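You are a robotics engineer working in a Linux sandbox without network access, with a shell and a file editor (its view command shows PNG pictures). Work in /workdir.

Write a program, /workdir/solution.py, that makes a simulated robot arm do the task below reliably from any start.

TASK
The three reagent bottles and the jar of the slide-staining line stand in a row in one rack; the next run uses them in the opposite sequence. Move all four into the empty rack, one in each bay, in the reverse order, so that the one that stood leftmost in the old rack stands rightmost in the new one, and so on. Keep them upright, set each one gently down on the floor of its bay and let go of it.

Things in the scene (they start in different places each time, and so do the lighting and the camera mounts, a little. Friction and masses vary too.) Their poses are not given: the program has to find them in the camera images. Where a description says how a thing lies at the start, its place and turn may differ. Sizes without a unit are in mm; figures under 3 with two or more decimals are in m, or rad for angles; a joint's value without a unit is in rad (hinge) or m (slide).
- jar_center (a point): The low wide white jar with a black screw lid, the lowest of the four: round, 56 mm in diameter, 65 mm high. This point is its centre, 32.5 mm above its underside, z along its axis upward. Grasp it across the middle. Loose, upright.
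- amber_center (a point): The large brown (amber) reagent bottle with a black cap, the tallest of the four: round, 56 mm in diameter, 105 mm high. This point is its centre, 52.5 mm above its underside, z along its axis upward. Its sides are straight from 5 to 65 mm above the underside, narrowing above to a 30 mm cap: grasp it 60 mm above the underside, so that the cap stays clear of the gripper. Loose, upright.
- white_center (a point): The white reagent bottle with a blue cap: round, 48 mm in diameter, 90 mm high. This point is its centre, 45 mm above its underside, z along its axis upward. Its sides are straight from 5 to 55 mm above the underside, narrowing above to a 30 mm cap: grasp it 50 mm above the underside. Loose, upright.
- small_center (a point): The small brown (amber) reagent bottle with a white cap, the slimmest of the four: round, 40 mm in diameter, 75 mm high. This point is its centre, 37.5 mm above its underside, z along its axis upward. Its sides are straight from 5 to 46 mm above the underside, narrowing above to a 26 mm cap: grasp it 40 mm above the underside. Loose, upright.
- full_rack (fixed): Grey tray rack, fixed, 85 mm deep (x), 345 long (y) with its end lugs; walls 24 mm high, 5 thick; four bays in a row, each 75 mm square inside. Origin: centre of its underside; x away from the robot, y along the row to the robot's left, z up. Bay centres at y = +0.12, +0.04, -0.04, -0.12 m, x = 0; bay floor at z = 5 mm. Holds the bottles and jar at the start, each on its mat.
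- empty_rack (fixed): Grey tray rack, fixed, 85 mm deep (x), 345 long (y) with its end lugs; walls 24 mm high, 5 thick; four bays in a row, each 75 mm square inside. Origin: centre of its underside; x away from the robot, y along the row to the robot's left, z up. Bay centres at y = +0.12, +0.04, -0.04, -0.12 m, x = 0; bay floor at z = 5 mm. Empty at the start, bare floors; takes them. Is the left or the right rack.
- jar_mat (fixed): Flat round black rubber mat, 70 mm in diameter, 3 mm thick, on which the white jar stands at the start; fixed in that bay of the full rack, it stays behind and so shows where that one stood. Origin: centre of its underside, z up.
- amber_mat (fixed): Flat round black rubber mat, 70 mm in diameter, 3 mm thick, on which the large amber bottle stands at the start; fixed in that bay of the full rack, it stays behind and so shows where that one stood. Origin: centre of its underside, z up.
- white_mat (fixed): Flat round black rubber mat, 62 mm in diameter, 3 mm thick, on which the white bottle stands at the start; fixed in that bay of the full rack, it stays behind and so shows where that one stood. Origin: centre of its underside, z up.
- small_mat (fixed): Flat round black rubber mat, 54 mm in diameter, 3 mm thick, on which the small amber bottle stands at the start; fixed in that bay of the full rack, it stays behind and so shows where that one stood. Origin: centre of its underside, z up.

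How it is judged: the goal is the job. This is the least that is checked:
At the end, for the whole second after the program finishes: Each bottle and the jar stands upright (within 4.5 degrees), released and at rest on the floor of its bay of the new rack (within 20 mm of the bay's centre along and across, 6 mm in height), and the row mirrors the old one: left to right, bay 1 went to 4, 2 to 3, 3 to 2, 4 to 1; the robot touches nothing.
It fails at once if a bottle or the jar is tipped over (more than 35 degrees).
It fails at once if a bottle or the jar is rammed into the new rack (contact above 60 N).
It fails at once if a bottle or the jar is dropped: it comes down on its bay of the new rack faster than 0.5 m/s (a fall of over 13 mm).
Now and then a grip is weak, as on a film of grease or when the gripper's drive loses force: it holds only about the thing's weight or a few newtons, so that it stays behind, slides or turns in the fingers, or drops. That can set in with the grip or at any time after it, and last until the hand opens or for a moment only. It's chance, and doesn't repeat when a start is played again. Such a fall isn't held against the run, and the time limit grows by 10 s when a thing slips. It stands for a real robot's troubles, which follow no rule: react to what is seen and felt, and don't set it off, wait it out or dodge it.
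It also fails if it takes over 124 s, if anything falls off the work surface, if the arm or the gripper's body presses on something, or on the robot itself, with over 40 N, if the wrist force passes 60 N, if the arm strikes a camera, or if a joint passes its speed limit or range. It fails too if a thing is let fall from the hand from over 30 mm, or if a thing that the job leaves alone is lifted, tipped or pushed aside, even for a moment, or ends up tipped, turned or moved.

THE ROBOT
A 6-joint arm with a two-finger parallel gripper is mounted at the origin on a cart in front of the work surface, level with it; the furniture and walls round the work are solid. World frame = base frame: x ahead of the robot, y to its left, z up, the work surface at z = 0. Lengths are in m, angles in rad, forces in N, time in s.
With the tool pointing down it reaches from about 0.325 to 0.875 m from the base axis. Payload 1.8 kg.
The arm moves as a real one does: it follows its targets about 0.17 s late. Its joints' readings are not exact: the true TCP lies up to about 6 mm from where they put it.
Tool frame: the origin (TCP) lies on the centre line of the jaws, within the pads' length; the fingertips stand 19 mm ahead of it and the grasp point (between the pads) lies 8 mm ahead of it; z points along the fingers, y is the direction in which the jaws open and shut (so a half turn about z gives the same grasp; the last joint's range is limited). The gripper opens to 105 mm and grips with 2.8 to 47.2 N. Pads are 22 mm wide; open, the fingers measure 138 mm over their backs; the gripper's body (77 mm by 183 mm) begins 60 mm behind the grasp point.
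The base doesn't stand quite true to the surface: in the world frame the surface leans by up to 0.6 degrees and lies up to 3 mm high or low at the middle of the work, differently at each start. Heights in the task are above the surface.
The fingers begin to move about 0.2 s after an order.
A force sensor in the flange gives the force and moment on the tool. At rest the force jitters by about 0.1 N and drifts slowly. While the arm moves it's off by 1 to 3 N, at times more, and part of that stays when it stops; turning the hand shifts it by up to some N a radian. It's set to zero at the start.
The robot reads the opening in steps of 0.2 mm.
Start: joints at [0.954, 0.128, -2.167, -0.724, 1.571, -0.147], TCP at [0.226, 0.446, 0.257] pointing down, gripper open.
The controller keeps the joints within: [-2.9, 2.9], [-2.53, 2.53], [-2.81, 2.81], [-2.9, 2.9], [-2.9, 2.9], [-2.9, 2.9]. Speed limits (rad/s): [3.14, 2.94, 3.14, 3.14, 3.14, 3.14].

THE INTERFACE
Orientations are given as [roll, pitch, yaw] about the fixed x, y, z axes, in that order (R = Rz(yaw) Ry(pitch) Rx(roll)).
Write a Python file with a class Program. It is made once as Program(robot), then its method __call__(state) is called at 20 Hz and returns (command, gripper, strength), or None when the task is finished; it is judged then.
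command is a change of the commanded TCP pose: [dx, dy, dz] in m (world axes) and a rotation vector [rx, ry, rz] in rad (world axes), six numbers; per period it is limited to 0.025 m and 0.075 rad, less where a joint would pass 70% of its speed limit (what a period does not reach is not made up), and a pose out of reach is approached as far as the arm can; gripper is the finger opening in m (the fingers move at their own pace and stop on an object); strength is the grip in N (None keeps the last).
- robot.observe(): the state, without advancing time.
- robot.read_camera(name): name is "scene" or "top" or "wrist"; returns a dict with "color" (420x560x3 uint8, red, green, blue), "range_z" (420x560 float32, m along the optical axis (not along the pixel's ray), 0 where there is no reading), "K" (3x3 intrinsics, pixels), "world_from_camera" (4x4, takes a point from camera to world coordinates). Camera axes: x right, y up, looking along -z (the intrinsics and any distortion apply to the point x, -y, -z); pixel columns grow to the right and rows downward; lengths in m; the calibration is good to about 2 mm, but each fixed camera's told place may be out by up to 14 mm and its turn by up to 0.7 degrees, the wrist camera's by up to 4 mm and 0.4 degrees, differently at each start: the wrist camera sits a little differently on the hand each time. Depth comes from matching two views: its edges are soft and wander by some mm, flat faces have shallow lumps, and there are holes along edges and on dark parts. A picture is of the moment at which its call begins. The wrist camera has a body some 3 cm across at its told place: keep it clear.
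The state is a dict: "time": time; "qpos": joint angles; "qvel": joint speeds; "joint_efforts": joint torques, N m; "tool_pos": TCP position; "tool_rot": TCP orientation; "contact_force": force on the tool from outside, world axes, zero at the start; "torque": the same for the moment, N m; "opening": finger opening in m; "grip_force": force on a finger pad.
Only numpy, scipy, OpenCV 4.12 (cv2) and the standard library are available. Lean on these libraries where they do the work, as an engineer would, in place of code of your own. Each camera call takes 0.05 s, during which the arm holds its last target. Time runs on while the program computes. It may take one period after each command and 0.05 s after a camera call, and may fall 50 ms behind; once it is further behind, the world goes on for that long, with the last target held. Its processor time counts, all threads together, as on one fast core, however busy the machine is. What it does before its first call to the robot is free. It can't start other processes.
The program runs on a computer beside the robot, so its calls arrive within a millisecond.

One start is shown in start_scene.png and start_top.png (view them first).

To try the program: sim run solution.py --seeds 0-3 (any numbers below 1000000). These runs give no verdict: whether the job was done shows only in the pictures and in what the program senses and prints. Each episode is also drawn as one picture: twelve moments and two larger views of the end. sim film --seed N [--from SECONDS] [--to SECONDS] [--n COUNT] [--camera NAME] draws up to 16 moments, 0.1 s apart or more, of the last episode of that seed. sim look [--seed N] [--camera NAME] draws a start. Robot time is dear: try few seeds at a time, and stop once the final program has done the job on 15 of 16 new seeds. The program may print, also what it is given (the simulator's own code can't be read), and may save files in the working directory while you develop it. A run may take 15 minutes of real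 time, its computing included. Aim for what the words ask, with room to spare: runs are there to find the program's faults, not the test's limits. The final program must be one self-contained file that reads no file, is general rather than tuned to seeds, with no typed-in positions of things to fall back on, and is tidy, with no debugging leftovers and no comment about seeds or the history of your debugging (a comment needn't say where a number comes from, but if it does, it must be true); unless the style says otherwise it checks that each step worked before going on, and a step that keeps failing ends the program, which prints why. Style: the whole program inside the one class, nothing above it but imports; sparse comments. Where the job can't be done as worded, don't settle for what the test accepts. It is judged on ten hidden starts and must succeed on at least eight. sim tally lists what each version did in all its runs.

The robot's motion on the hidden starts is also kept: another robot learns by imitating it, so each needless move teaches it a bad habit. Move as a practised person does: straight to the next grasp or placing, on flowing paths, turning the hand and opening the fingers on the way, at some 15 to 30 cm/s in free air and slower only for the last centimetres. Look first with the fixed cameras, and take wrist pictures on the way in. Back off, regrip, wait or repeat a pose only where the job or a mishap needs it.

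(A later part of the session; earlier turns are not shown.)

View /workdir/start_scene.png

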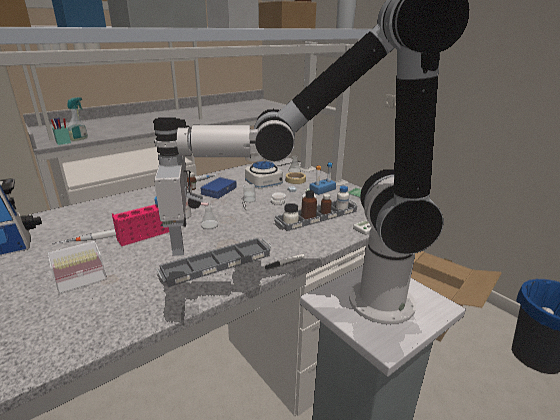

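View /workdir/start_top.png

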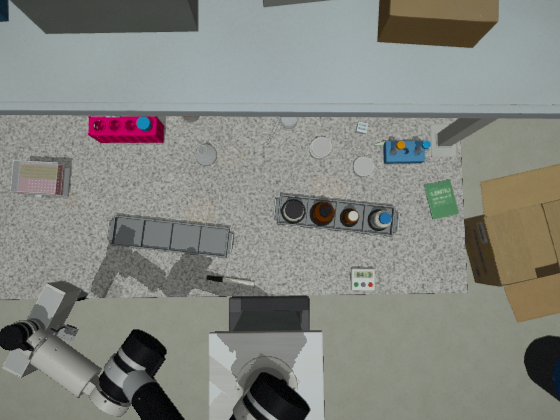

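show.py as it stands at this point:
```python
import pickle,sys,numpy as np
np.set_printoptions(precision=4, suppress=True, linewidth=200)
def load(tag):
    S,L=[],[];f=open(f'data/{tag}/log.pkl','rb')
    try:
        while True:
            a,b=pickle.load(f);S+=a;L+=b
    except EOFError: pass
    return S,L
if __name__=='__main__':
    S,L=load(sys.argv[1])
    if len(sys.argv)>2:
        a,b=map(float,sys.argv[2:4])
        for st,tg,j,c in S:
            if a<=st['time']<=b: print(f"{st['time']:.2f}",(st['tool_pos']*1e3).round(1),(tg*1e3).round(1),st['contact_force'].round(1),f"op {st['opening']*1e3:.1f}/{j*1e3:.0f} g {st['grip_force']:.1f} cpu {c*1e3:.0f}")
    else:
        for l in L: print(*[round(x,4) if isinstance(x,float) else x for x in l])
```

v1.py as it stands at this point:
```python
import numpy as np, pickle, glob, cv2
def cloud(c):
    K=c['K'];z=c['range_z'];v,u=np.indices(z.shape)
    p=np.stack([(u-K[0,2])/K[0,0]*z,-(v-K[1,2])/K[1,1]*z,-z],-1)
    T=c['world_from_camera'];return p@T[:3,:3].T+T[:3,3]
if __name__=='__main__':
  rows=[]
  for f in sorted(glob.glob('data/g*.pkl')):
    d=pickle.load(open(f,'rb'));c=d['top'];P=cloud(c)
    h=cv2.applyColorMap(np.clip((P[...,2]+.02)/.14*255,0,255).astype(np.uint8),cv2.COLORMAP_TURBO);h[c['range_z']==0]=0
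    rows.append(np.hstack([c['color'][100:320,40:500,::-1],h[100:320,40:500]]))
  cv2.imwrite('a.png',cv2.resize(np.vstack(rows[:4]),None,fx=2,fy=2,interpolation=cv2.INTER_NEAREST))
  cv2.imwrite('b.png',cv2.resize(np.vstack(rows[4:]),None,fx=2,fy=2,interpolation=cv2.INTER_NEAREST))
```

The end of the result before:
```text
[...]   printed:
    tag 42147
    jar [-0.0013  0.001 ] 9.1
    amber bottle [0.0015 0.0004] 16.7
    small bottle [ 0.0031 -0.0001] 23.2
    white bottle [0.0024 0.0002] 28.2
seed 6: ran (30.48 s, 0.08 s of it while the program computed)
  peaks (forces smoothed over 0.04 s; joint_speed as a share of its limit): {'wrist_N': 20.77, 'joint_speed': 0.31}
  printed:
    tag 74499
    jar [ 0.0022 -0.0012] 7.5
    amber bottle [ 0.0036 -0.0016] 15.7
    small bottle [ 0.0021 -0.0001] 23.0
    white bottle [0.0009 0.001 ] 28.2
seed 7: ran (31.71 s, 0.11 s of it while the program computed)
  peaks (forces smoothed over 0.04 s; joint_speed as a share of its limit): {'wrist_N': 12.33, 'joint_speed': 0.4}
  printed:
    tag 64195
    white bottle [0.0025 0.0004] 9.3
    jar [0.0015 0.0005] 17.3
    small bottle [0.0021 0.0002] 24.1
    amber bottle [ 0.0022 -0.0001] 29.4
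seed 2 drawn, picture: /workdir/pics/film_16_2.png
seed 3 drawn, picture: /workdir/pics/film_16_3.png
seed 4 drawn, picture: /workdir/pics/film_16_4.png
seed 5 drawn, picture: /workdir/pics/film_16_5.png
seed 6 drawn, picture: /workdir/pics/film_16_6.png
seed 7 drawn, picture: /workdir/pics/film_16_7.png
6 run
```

```bash
cd /workdir; python3 show.py 51875 13.2 16.6; python3 show.py 51875 | awk '$1>12.5 && $1<18'; python3 show.py 62563 19.5 20.4; for t in 91395 42147 74499 64195; do python3 show.py $t | grep -c SLIP; done
```

```text
13.20 [ 425.2 -288.9   73.1] [ 423.8 -289.9   70.2] [-0.8  0.4 -0.3] op 86.0/0 g 0.0 cpu 0
13.25 [ 425.  -289.    72.2] [ 423.8 -289.9   70.2] [-0.7  0.  -0.4] op 86.0/0 g 0.0 cpu 0
13.30 [ 424.9 -289.2   71.9] [ 423.8 -289.9   70.2] [-0.8  0.1 -0.3] op 81.8/0 g 0.0 cpu 0
13.35 [ 424.9 -289.5   72. ] [ 423.8 -289.9   70.2] [-0.6 -0.   0.2] op 74.2/0 g 0.0 cpu 0
13.40 [ 424.9 -289.7   72.1] [ 423.8 -289.9   70.2] [-0.6  0.2 -0.1] op 65.3/0 g 0.0 cpu 0
13.45 [ 424.8 -289.9   72.1] [ 423.8 -289.9   70.2] [-5.4  0.1  3.7] op 56.1/0 g 2.2 cpu 0
13.50 [ 424.8 -289.9   72.1] [ 423.8 -289.9   72.9] [ 0.3  0.3 -0.4] op 54.9/0 g 30.0 cpu 0
13.55 [ 424.7 -289.8   72.1] [ 423.8 -289.9   77.1] [0.4 0.3 0.1] op 54.9/0 g 30.0 cpu 0
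13.60 [ 424.6 -289.8   72.1] [ 423.8 -289.9   83.1] [0.6 0.2 0.2] op 54.9/0 g 30.0 cpu 1
13.65 [ 424.6 -289.8   72.1] [ 423.8 -289.9   90.9] [ 1.   0.3 -0.9] op 54.9/0 g 30.0 cpu 0
13.70 [ 424.  -289.3   72.4] [ 423.8 -290.1   89.8] [-0.2  0.3 -1.7] op 53.9/0 g 14.5 cpu 0
13.75 [ 422.9 -288.3   74.1] [ 424.3 -290.6   86.9] [-1.2 -0.3 -2. ] op 53.9/0 g 12.7 cpu 0
13.80 [ 422.8 -288.4   78.9] [ 424.6 -290.8   83.3] [-1.7  0.  -1.4] op 53.9/0 g 12.5 cpu 0
13.85 [ 423.8 -289.3   84.9] [ 424.4 -290.5   80.4] [-1.5 -0.6 -0.6] op 53.3/0 g 12.4 cpu 0
13.90 [ 424.8 -290.2   88.8] [ 424.1 -290.1   77.9] [-2.7  0.1  2.5] op 52.1/0 g 12.5 cpu 0
13.95 [ 424.7 -290.3   88.9] [ 424.2 -289.9   75.8] [-3.9  0.7  3.8] op 51.9/0 g 12.5 cpu 0
14.00 [ 424.3 -290.    87.4] [ 424.2 -289.8   74.1] [-4.3  0.7  4.3] op 52.3/0 g 12.5 cpu 0
14.05 [ 424.2 -289.9   85.1] [ 424.3 -289.7   72.6] [-4.3  0.6  4.6] op 53.1/0 g 12.5 cpu 0
14.10 [ 424.1 -289.8   82.1] [ 424.3 -289.7   72.1] [-3.   0.3  1.4] op 53.5/0 g 12.5 cpu 0
14.15 [ 423.8 -289.4   78.6] [ 424.3 -289.7   72.1] [-2.6 -0.   1.2] op 53.7/86 g 12.5 cpu 0
14.20 [ 423.4 -289.1   75.6] [ 424.3 -289.7   72.1] [-1.8  0.3  0.3] op 53.9/86 g 12.5 cpu 0
14.25 [ 423.2 -288.9   73.4] [ 424.3 -289.7   72.1] [-1.6  0.3  0.6] op 53.9/86 g 12.5 cpu 0
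14.30 [ 423.1 -288.8   72.3] [ 424.3 -289.7   72.1] [-1.2  0.1  0.9] op 54.1/86 g 12.5 cpu 0
14.35 [ 423.2 -288.9   72. ] [ 424.3 -289.7   72.1] [-1.1 -0.2  0.9] op 54.1/86 g 12.5 cpu 0
14.40 [ 423.3 -289.    72.1] [ 424.3 -289.7   72.1] [-0.7 -0.2 -0.4] op 58.1/86 g 0.0 cpu 0
14.45 [ 423.4 -289.1   72.2] [ 424.  -289.3   71.3] [-0.8  0.3 -0.5] op 65.7/86 g 0.0 cpu 11
14.55 [ 423.6 -289.2   72.4] [ 423.6 -288.8   70.3] [-0.9  0.1 -0.4] op 82.0/86 g 0.0 cpu 0
14.60 [ 423.7 -289.3   72.6] [ 423.6 -288.7   70.2] [-1.2  0.2 -0.6] op 84.6/86 g 0.0 cpu 0
14.65 [ 424.  -289.6   72.9] [ 423.6 -288.7   70.2] [-0.8 -0.1 -0.2] op 85.4/0 g 0.0 cpu 0
14.70 [ 424.2 -289.8   73. ] [ 423.6 -288.7   70.2] [-1.1  0.5 -0.1] op 85.8/0 g 0.0 cpu 0
14.75 [ 424.2 -289.8   72.6] [ 423.6 -288.7   70.2] [-1.   0.7 -0.5] op 86.0/0 g 0.0 cpu 0
14.80 [ 424.2 -289.8   72.2] [ 423.6 -288.7   70.2] [-0.8  0.1 -0.4] op 86.0/0 g 0.0 cpu 0
14.85 [ 424.1 -289.7   71.8] [ 423.6 -288.7   70.2] [-1.2  0.2 -0.2] op 86.0/0 g 0.0 cpu 0
14.90 [ 424.1 -289.7   71.7] [ 423.6 -288.7   70.2] [-1.2  0.  -0.5] op 81.8/0 g 0.0 cpu 0
14.95 [ 424.2 -289.7   71.7] [ 423.6 -288.7   70.2] [-0.8  0.4 -0.3] op 74.2/0 g 0.0 cpu 0
15.00 [ 424.2 -289.7   71.7] [ 423.6 -288.7   70.2] [-1.1  0.4 -0.3] op 65.3/0 g 0.0 cpu 0
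15.05 [ 424.1 -289.8   71.7] [ 423.6 -288.7   70.2] [-7.5 -2.3  4. ] op 56.1/0 g 2.6 cpu 0
15.10 [ 424.2 -289.8   71.7] [ 423.6 -288.7   72.9] [-1.1  0.1  0.3] op 53.7/0 g 30.0 cpu 0
15.15 [ 424.2 -289.8   71.7] [ 423.6 -288.7   77.1] [-0.7  0.3  0.1] op 53.7/0 g 30.0 cpu 0
15.20 [ 424.2 -289.8   71.7] [ 423.6 -288.7   83.1] [-0.7 -0.1 -0.1] op 53.7/0 g 30.0 cpu 0
15.25 [ 424.2 -289.8   71.8] [ 423.6 -288.7   90.9] [-0.7  0.3 -2.1] op 53.7/0 g 30.0 cpu 0
15.30 [ 423.6 -289.2   72.3] [ 423.5 -288.5   89.8] [-0.6 -0.5 -1.5] op 54.1/0 g 7.2 cpu 0
15.35 [ 422.7 -288.4   74.5] [ 423.9 -288.8   86.9] [-0.3  0.5 -2.4] op 54.1/0 g 4.2 cpu 0
15.40 [ 422.7 -288.4   79.6] [ 424.1 -288.9   83.3] [-1.2  1.  -1.9] op 54.1/0 g 4.0 cpu 0
15.45 [ 423.7 -289.3   85.7] [ 423.8 -288.5   80.3] [-2.8  0.2  1.2] op 53.3/0 g 4.0 cpu 0
15.50 [ 424.6 -290.2   89.5] [ 423.4 -288.2   77.8] [-1.1  0.5  1.8] op 52.3/0 g 3.9 cpu 0
15.55 [ 424.6 -290.2   89.6] [ 423.4 -288.3   75.6] [-2.2  0.6  0.3] op 52.3/0 g 3.9 cpu 0
15.60 [ 424.2 -289.8   88. ] [ 423.5 -288.5   73.9] [-2.4  1.3  0.2] op 52.7/0 g 3.9 cpu 0
15.65 [ 424.1 -289.7   85.6] [ 423.5 -288.6   72.4] [-1.2  0.8  1.7] op 53.3/0 g 3.9 cpu 0
15.70 [ 424.1 -289.7   82.6] [ 423.5 -288.7   71.7] [-0.4 -0.1  0.3] op 53.7/0 g 3.9 cpu 0
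15.75 [ 423.7 -289.4   79.1] [ 423.5 -288.7   71.7] [-1.2  0.   0.2] op 54.1/86 g 3.9 cpu 0
15.80 [ 423.4 -289.    76. ] [ 423.5 -288.7   71.7] [-1.2 -0.  -0. ] op 54.1/86 g 3.9 cpu 0
15.85 [ 423.2 -288.6   73.7] [ 423.5 -288.7   71.7] [-1.7  0.2 -0.3] op 54.1/86 g 3.9 cpu 0
15.90 [ 423.3 -288.2   72.5] [ 423.5 -288.7   71.7] [-2.1  0.2 -0.1] op 54.1/86 g 3.9 cpu 0
15.95 [ 423.5 -288.    72.1] [ 423.5 -288.7   71.7] [-1.5  0.1  0.3] op 54.1/86 g 3.9 cpu 0
16.00 [ 423.8 -288.    72.3] [ 423.5 -288.7   71.7] [-0.2 -0.2  0. ] op 58.3/86 g 0.0 cpu 0
16.05 [ 423.7 -287.8   72.3] [ 423.3 -288.5   70.9] [-0.7  0.  -0.4] op 65.9/86 g 0.0 cpu 13
16.15 [ 423.6 -287.7   72.3] [ 423.2 -288.4   70.3] [-0.5  0.2 -0.3] op 82.0/86 g 0.0 cpu 0
16.20 [ 423.7 -287.8   72.4] [ 423.2 -288.4   70.3] [-0.8  0.1 -0.3] op 84.6/0 g 0.0 cpu 0
16.25 [ 423.9 -288.    72.7] [ 423.2 -288.4   70.3] [-0.7  0.1  0.2] op 85.4/0 g 0.0 cpu 0
16.30 [ 424.  -288.1   72.7] [ 423.2 -288.4   70.3] [-0.5  0.   0.3] op 85.8/0 g 0.0 cpu 0
16.35 [ 424.  -288.1   72.3] [ 423.2 -288.4   70.3] [-0.6  0.3 -0.3] op 86.0/0 g 0.0 cpu 0
16.40 [ 423.9 -288.    71.9] [ 423.2 -288.4   70.3] [-1.2 -0.2 -0.1] op 86.0/0 g 0.0 cpu 0
16.45 [ 423.9 -287.9   71.6] [ 423.2 -288.4   70.3] [-0.8  0.2 -0. ] op 81.8/0 g 0.0 cpu 0
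16.50 [ 423.9 -287.9   71.4] [ 423.2 -288.4   70.3] [-0.9  0.1 -0.1] op 74.2/0 g 0.0 cpu 0
16.55 [ 423.9 -287.9   71.4] [ 423.2 -288.4   70.3] [-0.8  0.1 -0.1] op 65.3/0 g 0.0 cpu 0
16.60 [ 423.8 -288.    71.4] [ 423.2 -288.4   70.3] [-6.8  0.6  4.7] op 56.1/0 g 2.7 cpu 0
13.05 close amber bottle [ 0.4243 -0.2897  0.0702] [ 0.4258 -0.2891  0.0793]
13.5 closed 0.0549 [ 0.4243 -0.2897  0.0702] [ 0.4248 -0.2899  0.0721]
13.7 SLIP amber bottle 14.4761 0.0539 [ 0.424  -0.2893  0.0724]
14.45 fit amber bottle 372 0.9814 4 [ 0.4233 -0.2883  0.0022] [ 0.0037 -0.0078  1.    ]
14.45 pick amber bottle
14.65 close amber bottle [ 0.4236 -0.2887  0.0702] [ 0.424  -0.2896  0.0729]
15.1 closed 0.0537 [ 0.4236 -0.2887  0.0702] [ 0.4242 -0.2898  0.0717]
15.3 SLIP amber bottle 7.2495 0.0541 [ 0.4236 -0.2892  0.0723]
16.05 fit amber bottle 368 0.9812 4 [ 0.4234 -0.2878  0.0023] [-0.0036 -0.0094  0.9999]
16.05 pick amber bottle
16.2 close amber bottle [ 0.4232 -0.2884  0.0703] [ 0.4237 -0.2878  0.0724]
16.65 closed 0.0537 [ 0.4232 -0.2884  0.0703] [ 0.4238 -0.2879  0.0714]
17.15 fit amber bottle 399 0.9851 4 [-0.0002  0.0007  0.0689] [-0.0079  0.0004 -1.    ]
17.75 fit amber bottle 369 0.984 4 [-0.0001  0.0007  0.069 ] [-0.0086 -0.0026 -1.    ]
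19.54 [583.1 157.1  77. ] [582.9 156.8  75.7] [ 0.8 -0.6  0.4] op 65.3/0 g 0.0 cpu 0
19.59 [583.1 157.1  77.1] [582.9 156.8  75.7] [ 1.1 -0.4  0.1] op 56.1/0 g 0.0 cpu 0
19.64 [583.2 157.1  77.1] [582.9 156.8  78.1] [ 1.2 -0.6 -0.8] op 53.1/0 g 30.0 cpu 0
19.69 [583.2 157.1  77.1] [582.9 156.8  82.2] [ 1.1 -0.9 -0.2] op 53.1/0 g 30.0 cpu 0
19.74 [583.2 157.1  77.1] [582.9 156.8  88.1] [ 1.3 -0.5 -0.2] op 53.1/0 g 30.0 cpu 0
19.79 [583.2 157.1  77.1] [582.9 156.8  95.7] [ 1.2 -0.5 -0.1] op 53.1/0 g 30.0 cpu 0
19.84 [583.  157.1  77.4] [582.9 156.8 105.1] [ 1.2 -0.3 -0. ] op 53.3/0 g 16.4 cpu 0
19.89 [581.9 156.9  78.8] [583.3 156.8 103.8] [ 0.8 -0.6 -1.5] op 53.3/0 g 13.9 cpu 0
19.94 [581.2 156.8  83.2] [583.8 156.8 100.9] [ 1.3 -0.7 -2.6] op 53.1/0 g 13.6 cpu 0
19.99 [582.4 157.   91. ] [583.6 156.6  96.3] [ 1.  -1.7  1.6] op 51.9/0 g 13.7 cpu 0
20.04 [585.1 157.4  99.7] [582.4 156.4  92.1] [ 1.9 -1.2  9.9] op 46.4/0 g 14.0 cpu 0
20.09 [586.7 157.6 104.5] [581.4 156.1  88.6] [ 1.1 -1.2  0.6] op 39.4/0 g 23.0 cpu 0
20.14 [586.7 157.8 104.9] [580.8 155.9  85.6] [-7.4  0.7 13.9] op 37.0/0 g 29.3 cpu 0
20.19 [587.2 157.9 104.8] [580.8 155.8  83.1] [-17.9   0.9  35.3] op 36.8/0 g 37.8 cpu 0
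20.24 [588.5 158.4 104.8] [581.2 155.9  81. ] [-32.3   0.   57.7] op 37.0/0 g 48.7 cpu 0
0
0
19
0
```

```bash
cd /workdir; python3 show.py 74499 | grep -n -B4 -A6 SLIP | cut -c1-150; for t in 91395 42147 74499 64195 51875 62563; do python3 show.py $t | grep -E "closed|survey" | cut -c1-170; done
```

```text
62-18.8833 close small bottle [0.4987 0.2104 0.0559] [0.4995 0.2103 0.0627]
63-19.3333 closed 0.0386 [0.4987 0.2104 0.0559] [0.4999 0.2115 0.0578]
64-20.0833 fit small bottle 370 0.976 5 [-0.0015 -0.0012  0.0496] [ 0.0031  0.0193 -0.9998]
65-20.6333 fit small bottle 368 0.9678 4 [-0.0017 -0.0012  0.0496] [ 0.0082  0.0234 -0.9997]
66:20.9833 SLIP small bottle 13.9559 0.0386 [ 0.4618 -0.0146  0.1556]
67-21.0333 rack False [ 0.4198 -0.2092 -0.1208] 4 105 66 227
68-21.0333 fit small bottle 349 0.9802 5 [-0.0029 -0.0005  0.0504] [ 0.01   -0.0038 -0.9999]
69:21.0333 SLIP small bottle 13.8245 0.0386 [ 0.4597 -0.0269  0.1531]
70:21.1333 SLIP small bottle 13.8072 0.0386 [ 0.4554 -0.0522  0.1479]
71:21.1833 SLIP small bottle 13.8066 0.0386 [ 0.4533 -0.0633  0.1453]
72:21.2333 SLIP small bottle 13.8068 0.0386 [ 0.4511 -0.0749  0.1429]
73:21.2833 SLIP small bottle 13.8066 0.0386 [ 0.4487 -0.087   0.1402]
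74-21.3333 rack False [ 0.4258 -0.221  -0.0538] 54 101 87 333
75-21.3333 fit small bottle 353 0.9637 4 [-0.0029  0.0004  0.0504] [ 0.0102 -0.02   -0.9997]
76:21.3333 SLIP small bottle 13.8063 0.0386 [ 0.446  -0.0996  0.1372]
77:21.4333 SLIP small bottle 13.8066 0.0386 [ 0.4408 -0.1248  0.1293]
78:21.4833 SLIP small bottle 13.8062 0.0386 [ 0.4383 -0.1353  0.1248]
79-21.5333 rack False [ 0.4254 -0.2213 -0.0536] 79 85 87 312
80-21.5333 fit small bottle 354 0.9749 4 [-0.0029 -0.0002  0.0506] [ 0.0115 -0.0114 -0.9999]
81:21.5333 SLIP small bottle 13.8066 0.0386 [ 0.4362 -0.1453  0.1199]
82:21.6333 SLIP small bottle 13.8062 0.0386 [ 0.4314 -0.1624  0.1061]
83:21.6833 SLIP small bottle 13.8065 0.0386 [ 0.4291 -0.1675  0.0987]
84:21.7333 SLIP small bottle 13.8065 0.0386 [ 0.4278 -0.1711  0.0921]
85:21.7833 SLIP small bottle 13.8063 0.0386 [ 0.427  -0.173   0.0858]
86:21.8333 SLIP small bottle 13.8064 0.0386 [ 0.4262 -0.1738  0.0797]
87:21.8833 SLIP small bottle 13.8063 0.0386 [ 0.4255 -0.1739  0.0744]
88:21.9333 SLIP small bottle 13.8067 0.0386 [ 0.4252 -0.1739  0.07  ]
89:21.9833 SLIP small bottle 13.8063 0.0386 [ 0.4258 -0.1744  0.0669]
90:22.0333 SLIP small bottle 13.8061 0.0386 [ 0.4268 -0.1752  0.0645]
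91-22.0833 down [ 0.4279 -0.1785  0.0558] [ 0.4275 -0.1759  0.0623]
92-22.6833 open [ 0.4279 -0.1785  0.0558] [ 0.4287 -0.1788  0.0522] [-4.2305  1.7633 10.6595]
93-22.9833 fit small bottle 398 0.9851 7 [ 0.4291 -0.1815  0.0056] [0.013  0.0003 0.9999]
94-22.9833 pick white bottle
95-23.8833 rack False [ 0.4246 -0.2214 -0.0608] 113 105 81 368
96-24.3833 rack True [ 0.4983  0.2485 -0.0306] 64 63 65 267
0.0 survey [0.0955 0.0731 0.0808 0.1098] [np.float64(0.0), np.float64(0.0), np.float64(0.3090909090909091), np.float64(0.569620253164557)]
2.4917 closed 0.0472 [0.4302 0.4048 0.0647] [0.4309 0.4054 0.0664]
11.6417 closed 0.0547 [0.4173 0.3255 0.0496] [0.4177 0.3263 0.0513]
19.5917 closed 0.0388 [0.4045 0.2466 0.0546] [0.4034 0.2467 0.0557]
26.2417 closed 0.0533 [0.3912 0.17   0.0746] [0.3913 0.1705 0.0761]
0.0 survey [0.0992 0.0795 0.1142 0.074 ] [np.float64(0.0), np.float64(0.2543859649122807), np.float64(0.5714285714285714), np.float64(0.0)]
4.8 closed 0.0549 [ 0.418  -0.3111  0.0444] [ 0.4184 -0.311   0.046 ]
13.05 closed 0.0541 [ 0.4251 -0.2327  0.0707] [ 0.4247 -0.2319  0.072 ]
20.1 closed 0.038 [ 0.4335 -0.1523  0.0514] [ 0.4334 -0.1521  0.053 ]
26.05 closed 0.046 [ 0.4399 -0.0738  0.0621] [ 0.4392 -0.0732  0.0634]
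0.0 survey [0.0754 0.1106 0.0775 0.0988] [np.float64(0.0), np.float64(0.23480662983425415), np.float64(0.00390625), np.float64(0.0)]
2.7833 closed 0.0547 [0.5061 0.3666 0.0504] [0.5066 0.3672 0.0521]
11.7333 closed 0.0545 [0.5055 0.2899 0.076 ] [0.5061 0.2905 0.0778]
19.3333 closed 0.0386 [0.4987 0.2104 0.0559] [0.4999 0.2115 0.0578]
25.9333 closed 0.0456 [0.4947 0.1284 0.0661] [0.4959 0.1292 0.068 ]
0.0 survey [0.1159 0.0851 0.0757 0.0942] [np.float64(0.6066176470588235), np.float64(0.26900584795321636), np.float64(0.0), np.float64(0.0)]
4.7583 closed 0.0456 [ 0.3837 -0.338   0.062 ] [ 0.3841 -0.338   0.0638]
13.3083 closed 0.0547 [ 0.3947 -0.2586  0.0478] [ 0.3951 -0.2587  0.0494]
20.7583 closed 0.0388 [ 0.4019 -0.1799  0.0538] [ 0.4019 -0.1796  0.0554]
27.0083 closed 0.0531 [ 0.4099 -0.1013  0.0748] [ 0.4102 -0.1009  0.0765]
0.0 survey [0.0761 0.0789 0.1129 0.0932] [np.float64(0.0), np.float64(0.242914979757085), np.float64(0.5755627009646302), np.float64(0.0)]
4.95 closed 0.0466 [ 0.4289 -0.3712  0.0593] [ 0.4293 -0.371   0.0609]
13.5 closed 0.0549 [ 0.4243 -0.2897  0.0702] [ 0.4248 -0.2899  0.0721]
15.1 closed 0.0537 [ 0.4236 -0.2887  0.0702] [ 0.4242 -0.2898  0.0717]
16.65 closed 0.0537 [ 0.4232 -0.2884  0.0703] [ 0.4238 -0.2879  0.0714]
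23.7 closed 0.0388 [ 0.4209 -0.2094  0.0504] [ 0.4214 -0.2095  0.0521]
29.4 closed 0.0547 [ 0.4168 -0.1311  0.0458] [ 0.4173 -0.131   0.0474]
0.0 survey [0.0769 0.0939 0.1096 0.0765] [np.float64(0.29924242424242425), np.float64(0.0), np.float64(0.6640625), np.float64(0.0)]
3.1917 closed 0.0386 [0.6073 0.3168 0.0544] [0.6079 0.3173 0.0561]
12.0417 closed 0.0462 [0.596  0.238  0.0651] [0.5964 0.2393 0.0669]
19.6417 closed 0.0531 [0.583  0.1564 0.0757] [0.5832 0.1571 0.0771]
```

```bash
cd /workdir; python3 show.py 74499 21.9 23.1; cat > clr.py <<'E'
import sys,glob
from show import *
from v1 import cloud
import cv2
from scipy.spatial.transform import Rotation as R
for tag in sys.argv[1:]:
    S,L=load(tag);pts=[];col=[]
    for f in sorted(glob.glob(f'data/{tag}/p*.pkl')):
        n,st,p=pickle.load(open(f,'rb'))
        if n!='wrist':continue
        z=p['range_z'];ok=(z>0)&(cv2.dilate(z,np.ones((5,5)))-cv2.erode(z,np.ones((5,5)))<.012)
        P=cloud(p)[ok];Q=(P-st['tool_pos'])@R.from_euler('xyz',st['tool_rot']).as_matrix()
        P=P[(P[:,2]>.06)&(P[:,0]>.65)&~((abs(Q[:,1])<.1)&(abs(Q[:,0])<.05)&(Q[:,2]<.03))];pts.append(P[::3])
    P=np.vstack(pts);best=(9,)
    for st,*_ in S[::2]:
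        if st['tool_pos'][0]<.52:continue
        Q=(P-st['tool_pos'])@R.from_euler('xyz',st['tool_rot']).as_matrix()
        d=np.linalg.norm(np.maximum(np.c_[abs(Q[:,0])-.0385,abs(Q[:,1])-.0915,Q[:,2]+.052],0),axis=1);i=np.argsort(d)[10]
        if d[i]<best[0]:best=(d[i],st['time'],st['tool_pos'],P[i])
    print(tag,best)
    T=P[(P[:,2]>.105)&(P[:,1]>.2)];print(' tube',np.percentile(T,[1,50,99],axis=0))
    T=P[(P[:,2]>.075)&(P[:,2]<.1)&(P[:,1]>.3)];print(' pink',np.percentile(T,[1,50,99],axis=0))
E
python3 clr.py 62563 42147 64195
```

```text
21.93 [ 425.2 -173.9   70. ] [ 427.4 -179.7   58.2] [-2.2  1.6 -0. ] op 38.6/0 g 13.8 cpu 0
21.98 [ 425.8 -174.4   66.9] [ 427.6 -179.1   56.7] [-1.6  0.7 -0.6] op 38.6/0 g 13.8 cpu 1
22.03 [ 426.8 -175.2   64.5] [ 427.8 -178.8   55.8] [-2.   0.5 -0.3] op 38.6/0 g 13.8 cpu 0
22.08 [ 427.5 -175.9   62.3] [ 427.8 -178.8   55.2] [-2.2  1.  -0.3] op 38.6/0 g 13.8 cpu 0
22.13 [ 427.9 -176.3   60.4] [ 427.8 -178.8   54.6] [-2.2  0.5  0. ] op 38.6/0 g 13.8 cpu 0
22.18 [ 428.1 -176.6   58.8] [ 427.8 -178.8   54. ] [-1.8  0.6 -0. ] op 38.6/0 g 13.8 cpu 0
22.23 [ 428.1 -176.9   57.6] [ 427.8 -178.8   53.4] [-2.5  0.7 -0.1] op 38.6/0 g 13.8 cpu 0
22.28 [ 428.1 -177.3   56.7] [ 427.8 -178.8   52.8] [-1.9  0.5 -0.4] op 38.6/0 g 13.8 cpu 0
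22.33 [ 428.3 -177.7   56.2] [ 427.8 -178.8   52.2] [-2.8  0.8  1.7] op 38.6/0 g 13.8 cpu 0
22.38 [ 428.5 -178.1   55.8] [ 427.8 -178.8   51.6] [-2.   0.5  1.9] op 38.6/0 g 13.8 cpu 0
22.43 [ 428.5 -178.3   55.2] [ 427.8 -178.8   51. ] [-2.3  0.6  1.7] op 38.6/0 g 13.8 cpu 0
22.48 [ 428.4 -178.4   54.6] [ 427.8 -178.8   50.4] [-2.5  0.7  1.6] op 38.6/0 g 13.8 cpu 0
22.53 [ 428.3 -178.4   53.9] [ 427.8 -178.8   49.8] [-2.3  0.9  2. ] op 38.6/0 g 13.8 cpu 0
22.58 [ 428.3 -178.5   53.1] [ 427.8 -178.8   49.2] [-2.4  0.6  1.6] op 38.6/0 g 13.8 cpu 0
22.63 [ 428.3 -178.5   52.4] [ 427.8 -178.8   48.6] [-2.4  1.   1.5] op 38.6/0 g 13.8 cpu 0
22.68 [ 428.7 -178.8   52.2] [ 427.8 -178.8   48.6] [-4.2  1.8 10.7] op 38.4/70 g 30.1 cpu 0
22.73 [ 429.1 -179.1   52.2] [ 427.8 -178.8   48.6] [-4.7  1.9 15.1] op 38.4/70 g 30.1 cpu 0
22.78 [ 429.6 -179.4   52.2] [ 427.8 -178.8   48.6] [-4.7  2.1 18.3] op 38.4/70 g 30.1 cpu 0
22.83 [ 429.9 -179.6   52.2] [ 427.8 -178.8   48.6] [-5.1  2.7 19.8] op 38.4/70 g 30.1 cpu 0
22.88 [ 430.  -179.6   52.2] [ 427.8 -178.8   48.6] [-6.3  2.7 21.6] op 38.4/70 g 30.2 cpu 0
22.93 [ 429.8 -179.5   51.7] [ 427.8 -178.8   48.6] [-1.6  0.5  0.9] op 42.6/70 g 0.0 cpu 0
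22.98 [ 429.6 -179.3   51.2] [ 427.8 -178.8   50.9] [-1.8  0.3  0.6] op 50.2/70 g 0.0 cpu 13
23.08 [ 429.3 -179.2   50.6] [ 427.8 -178.8   55. ] [-2.   0.5  0.2] op 66.1/70 g 0.0 cpu 0
62563 (np.float64(0.0), 2.6417, array([0.6068, 0.3175, 0.0654]), array([0.6981, 0.3152, 0.1204]))
 tube [[0.6975 0.3001 0.1056]
 [0.7054 0.3151 0.1224]
 [0.728  0.3316 0.1246]]
 pink [[0.6902 0.3012 0.0763]
 [0.6981 0.3538 0.0885]
 [0.7388 0.4323 0.0921]]
42147 (np.float64(0.001713060955286061), 8.7, array([0.6058, 0.3173, 0.053 ]), array([0.7001, 0.315 , 0.1098]))
 tube [[0.7001 0.2998 0.1056]
 [0.7037 0.3137 0.1207]
 [0.7099 0.3269 0.1251]]
 pink [[0.6923 0.3004 0.0758]
 [0.6956 0.3245 0.0891]
 [0.7107 0.3726 0.0927]]
64195 (np.float64(0.035231237393452665), 17.4583, array([0.5817, 0.2165, 0.0474]), array([0.6883, 0.2912, 0.0852]))
Traceback (most recent call last):
  File "/workdir/clr.py", line 21, in <module>
    T=P[(P[:,2]>.105)&(P[:,1]>.2)];print(' tube',np.percentile(T,[1,50,99],axis=0))
                                                 ~~~~~~~~~~~~~^^^^^^^^^^^^^^^^^^^^
IndexError: index -1 is out of bounds for axis 0 with size 0
```

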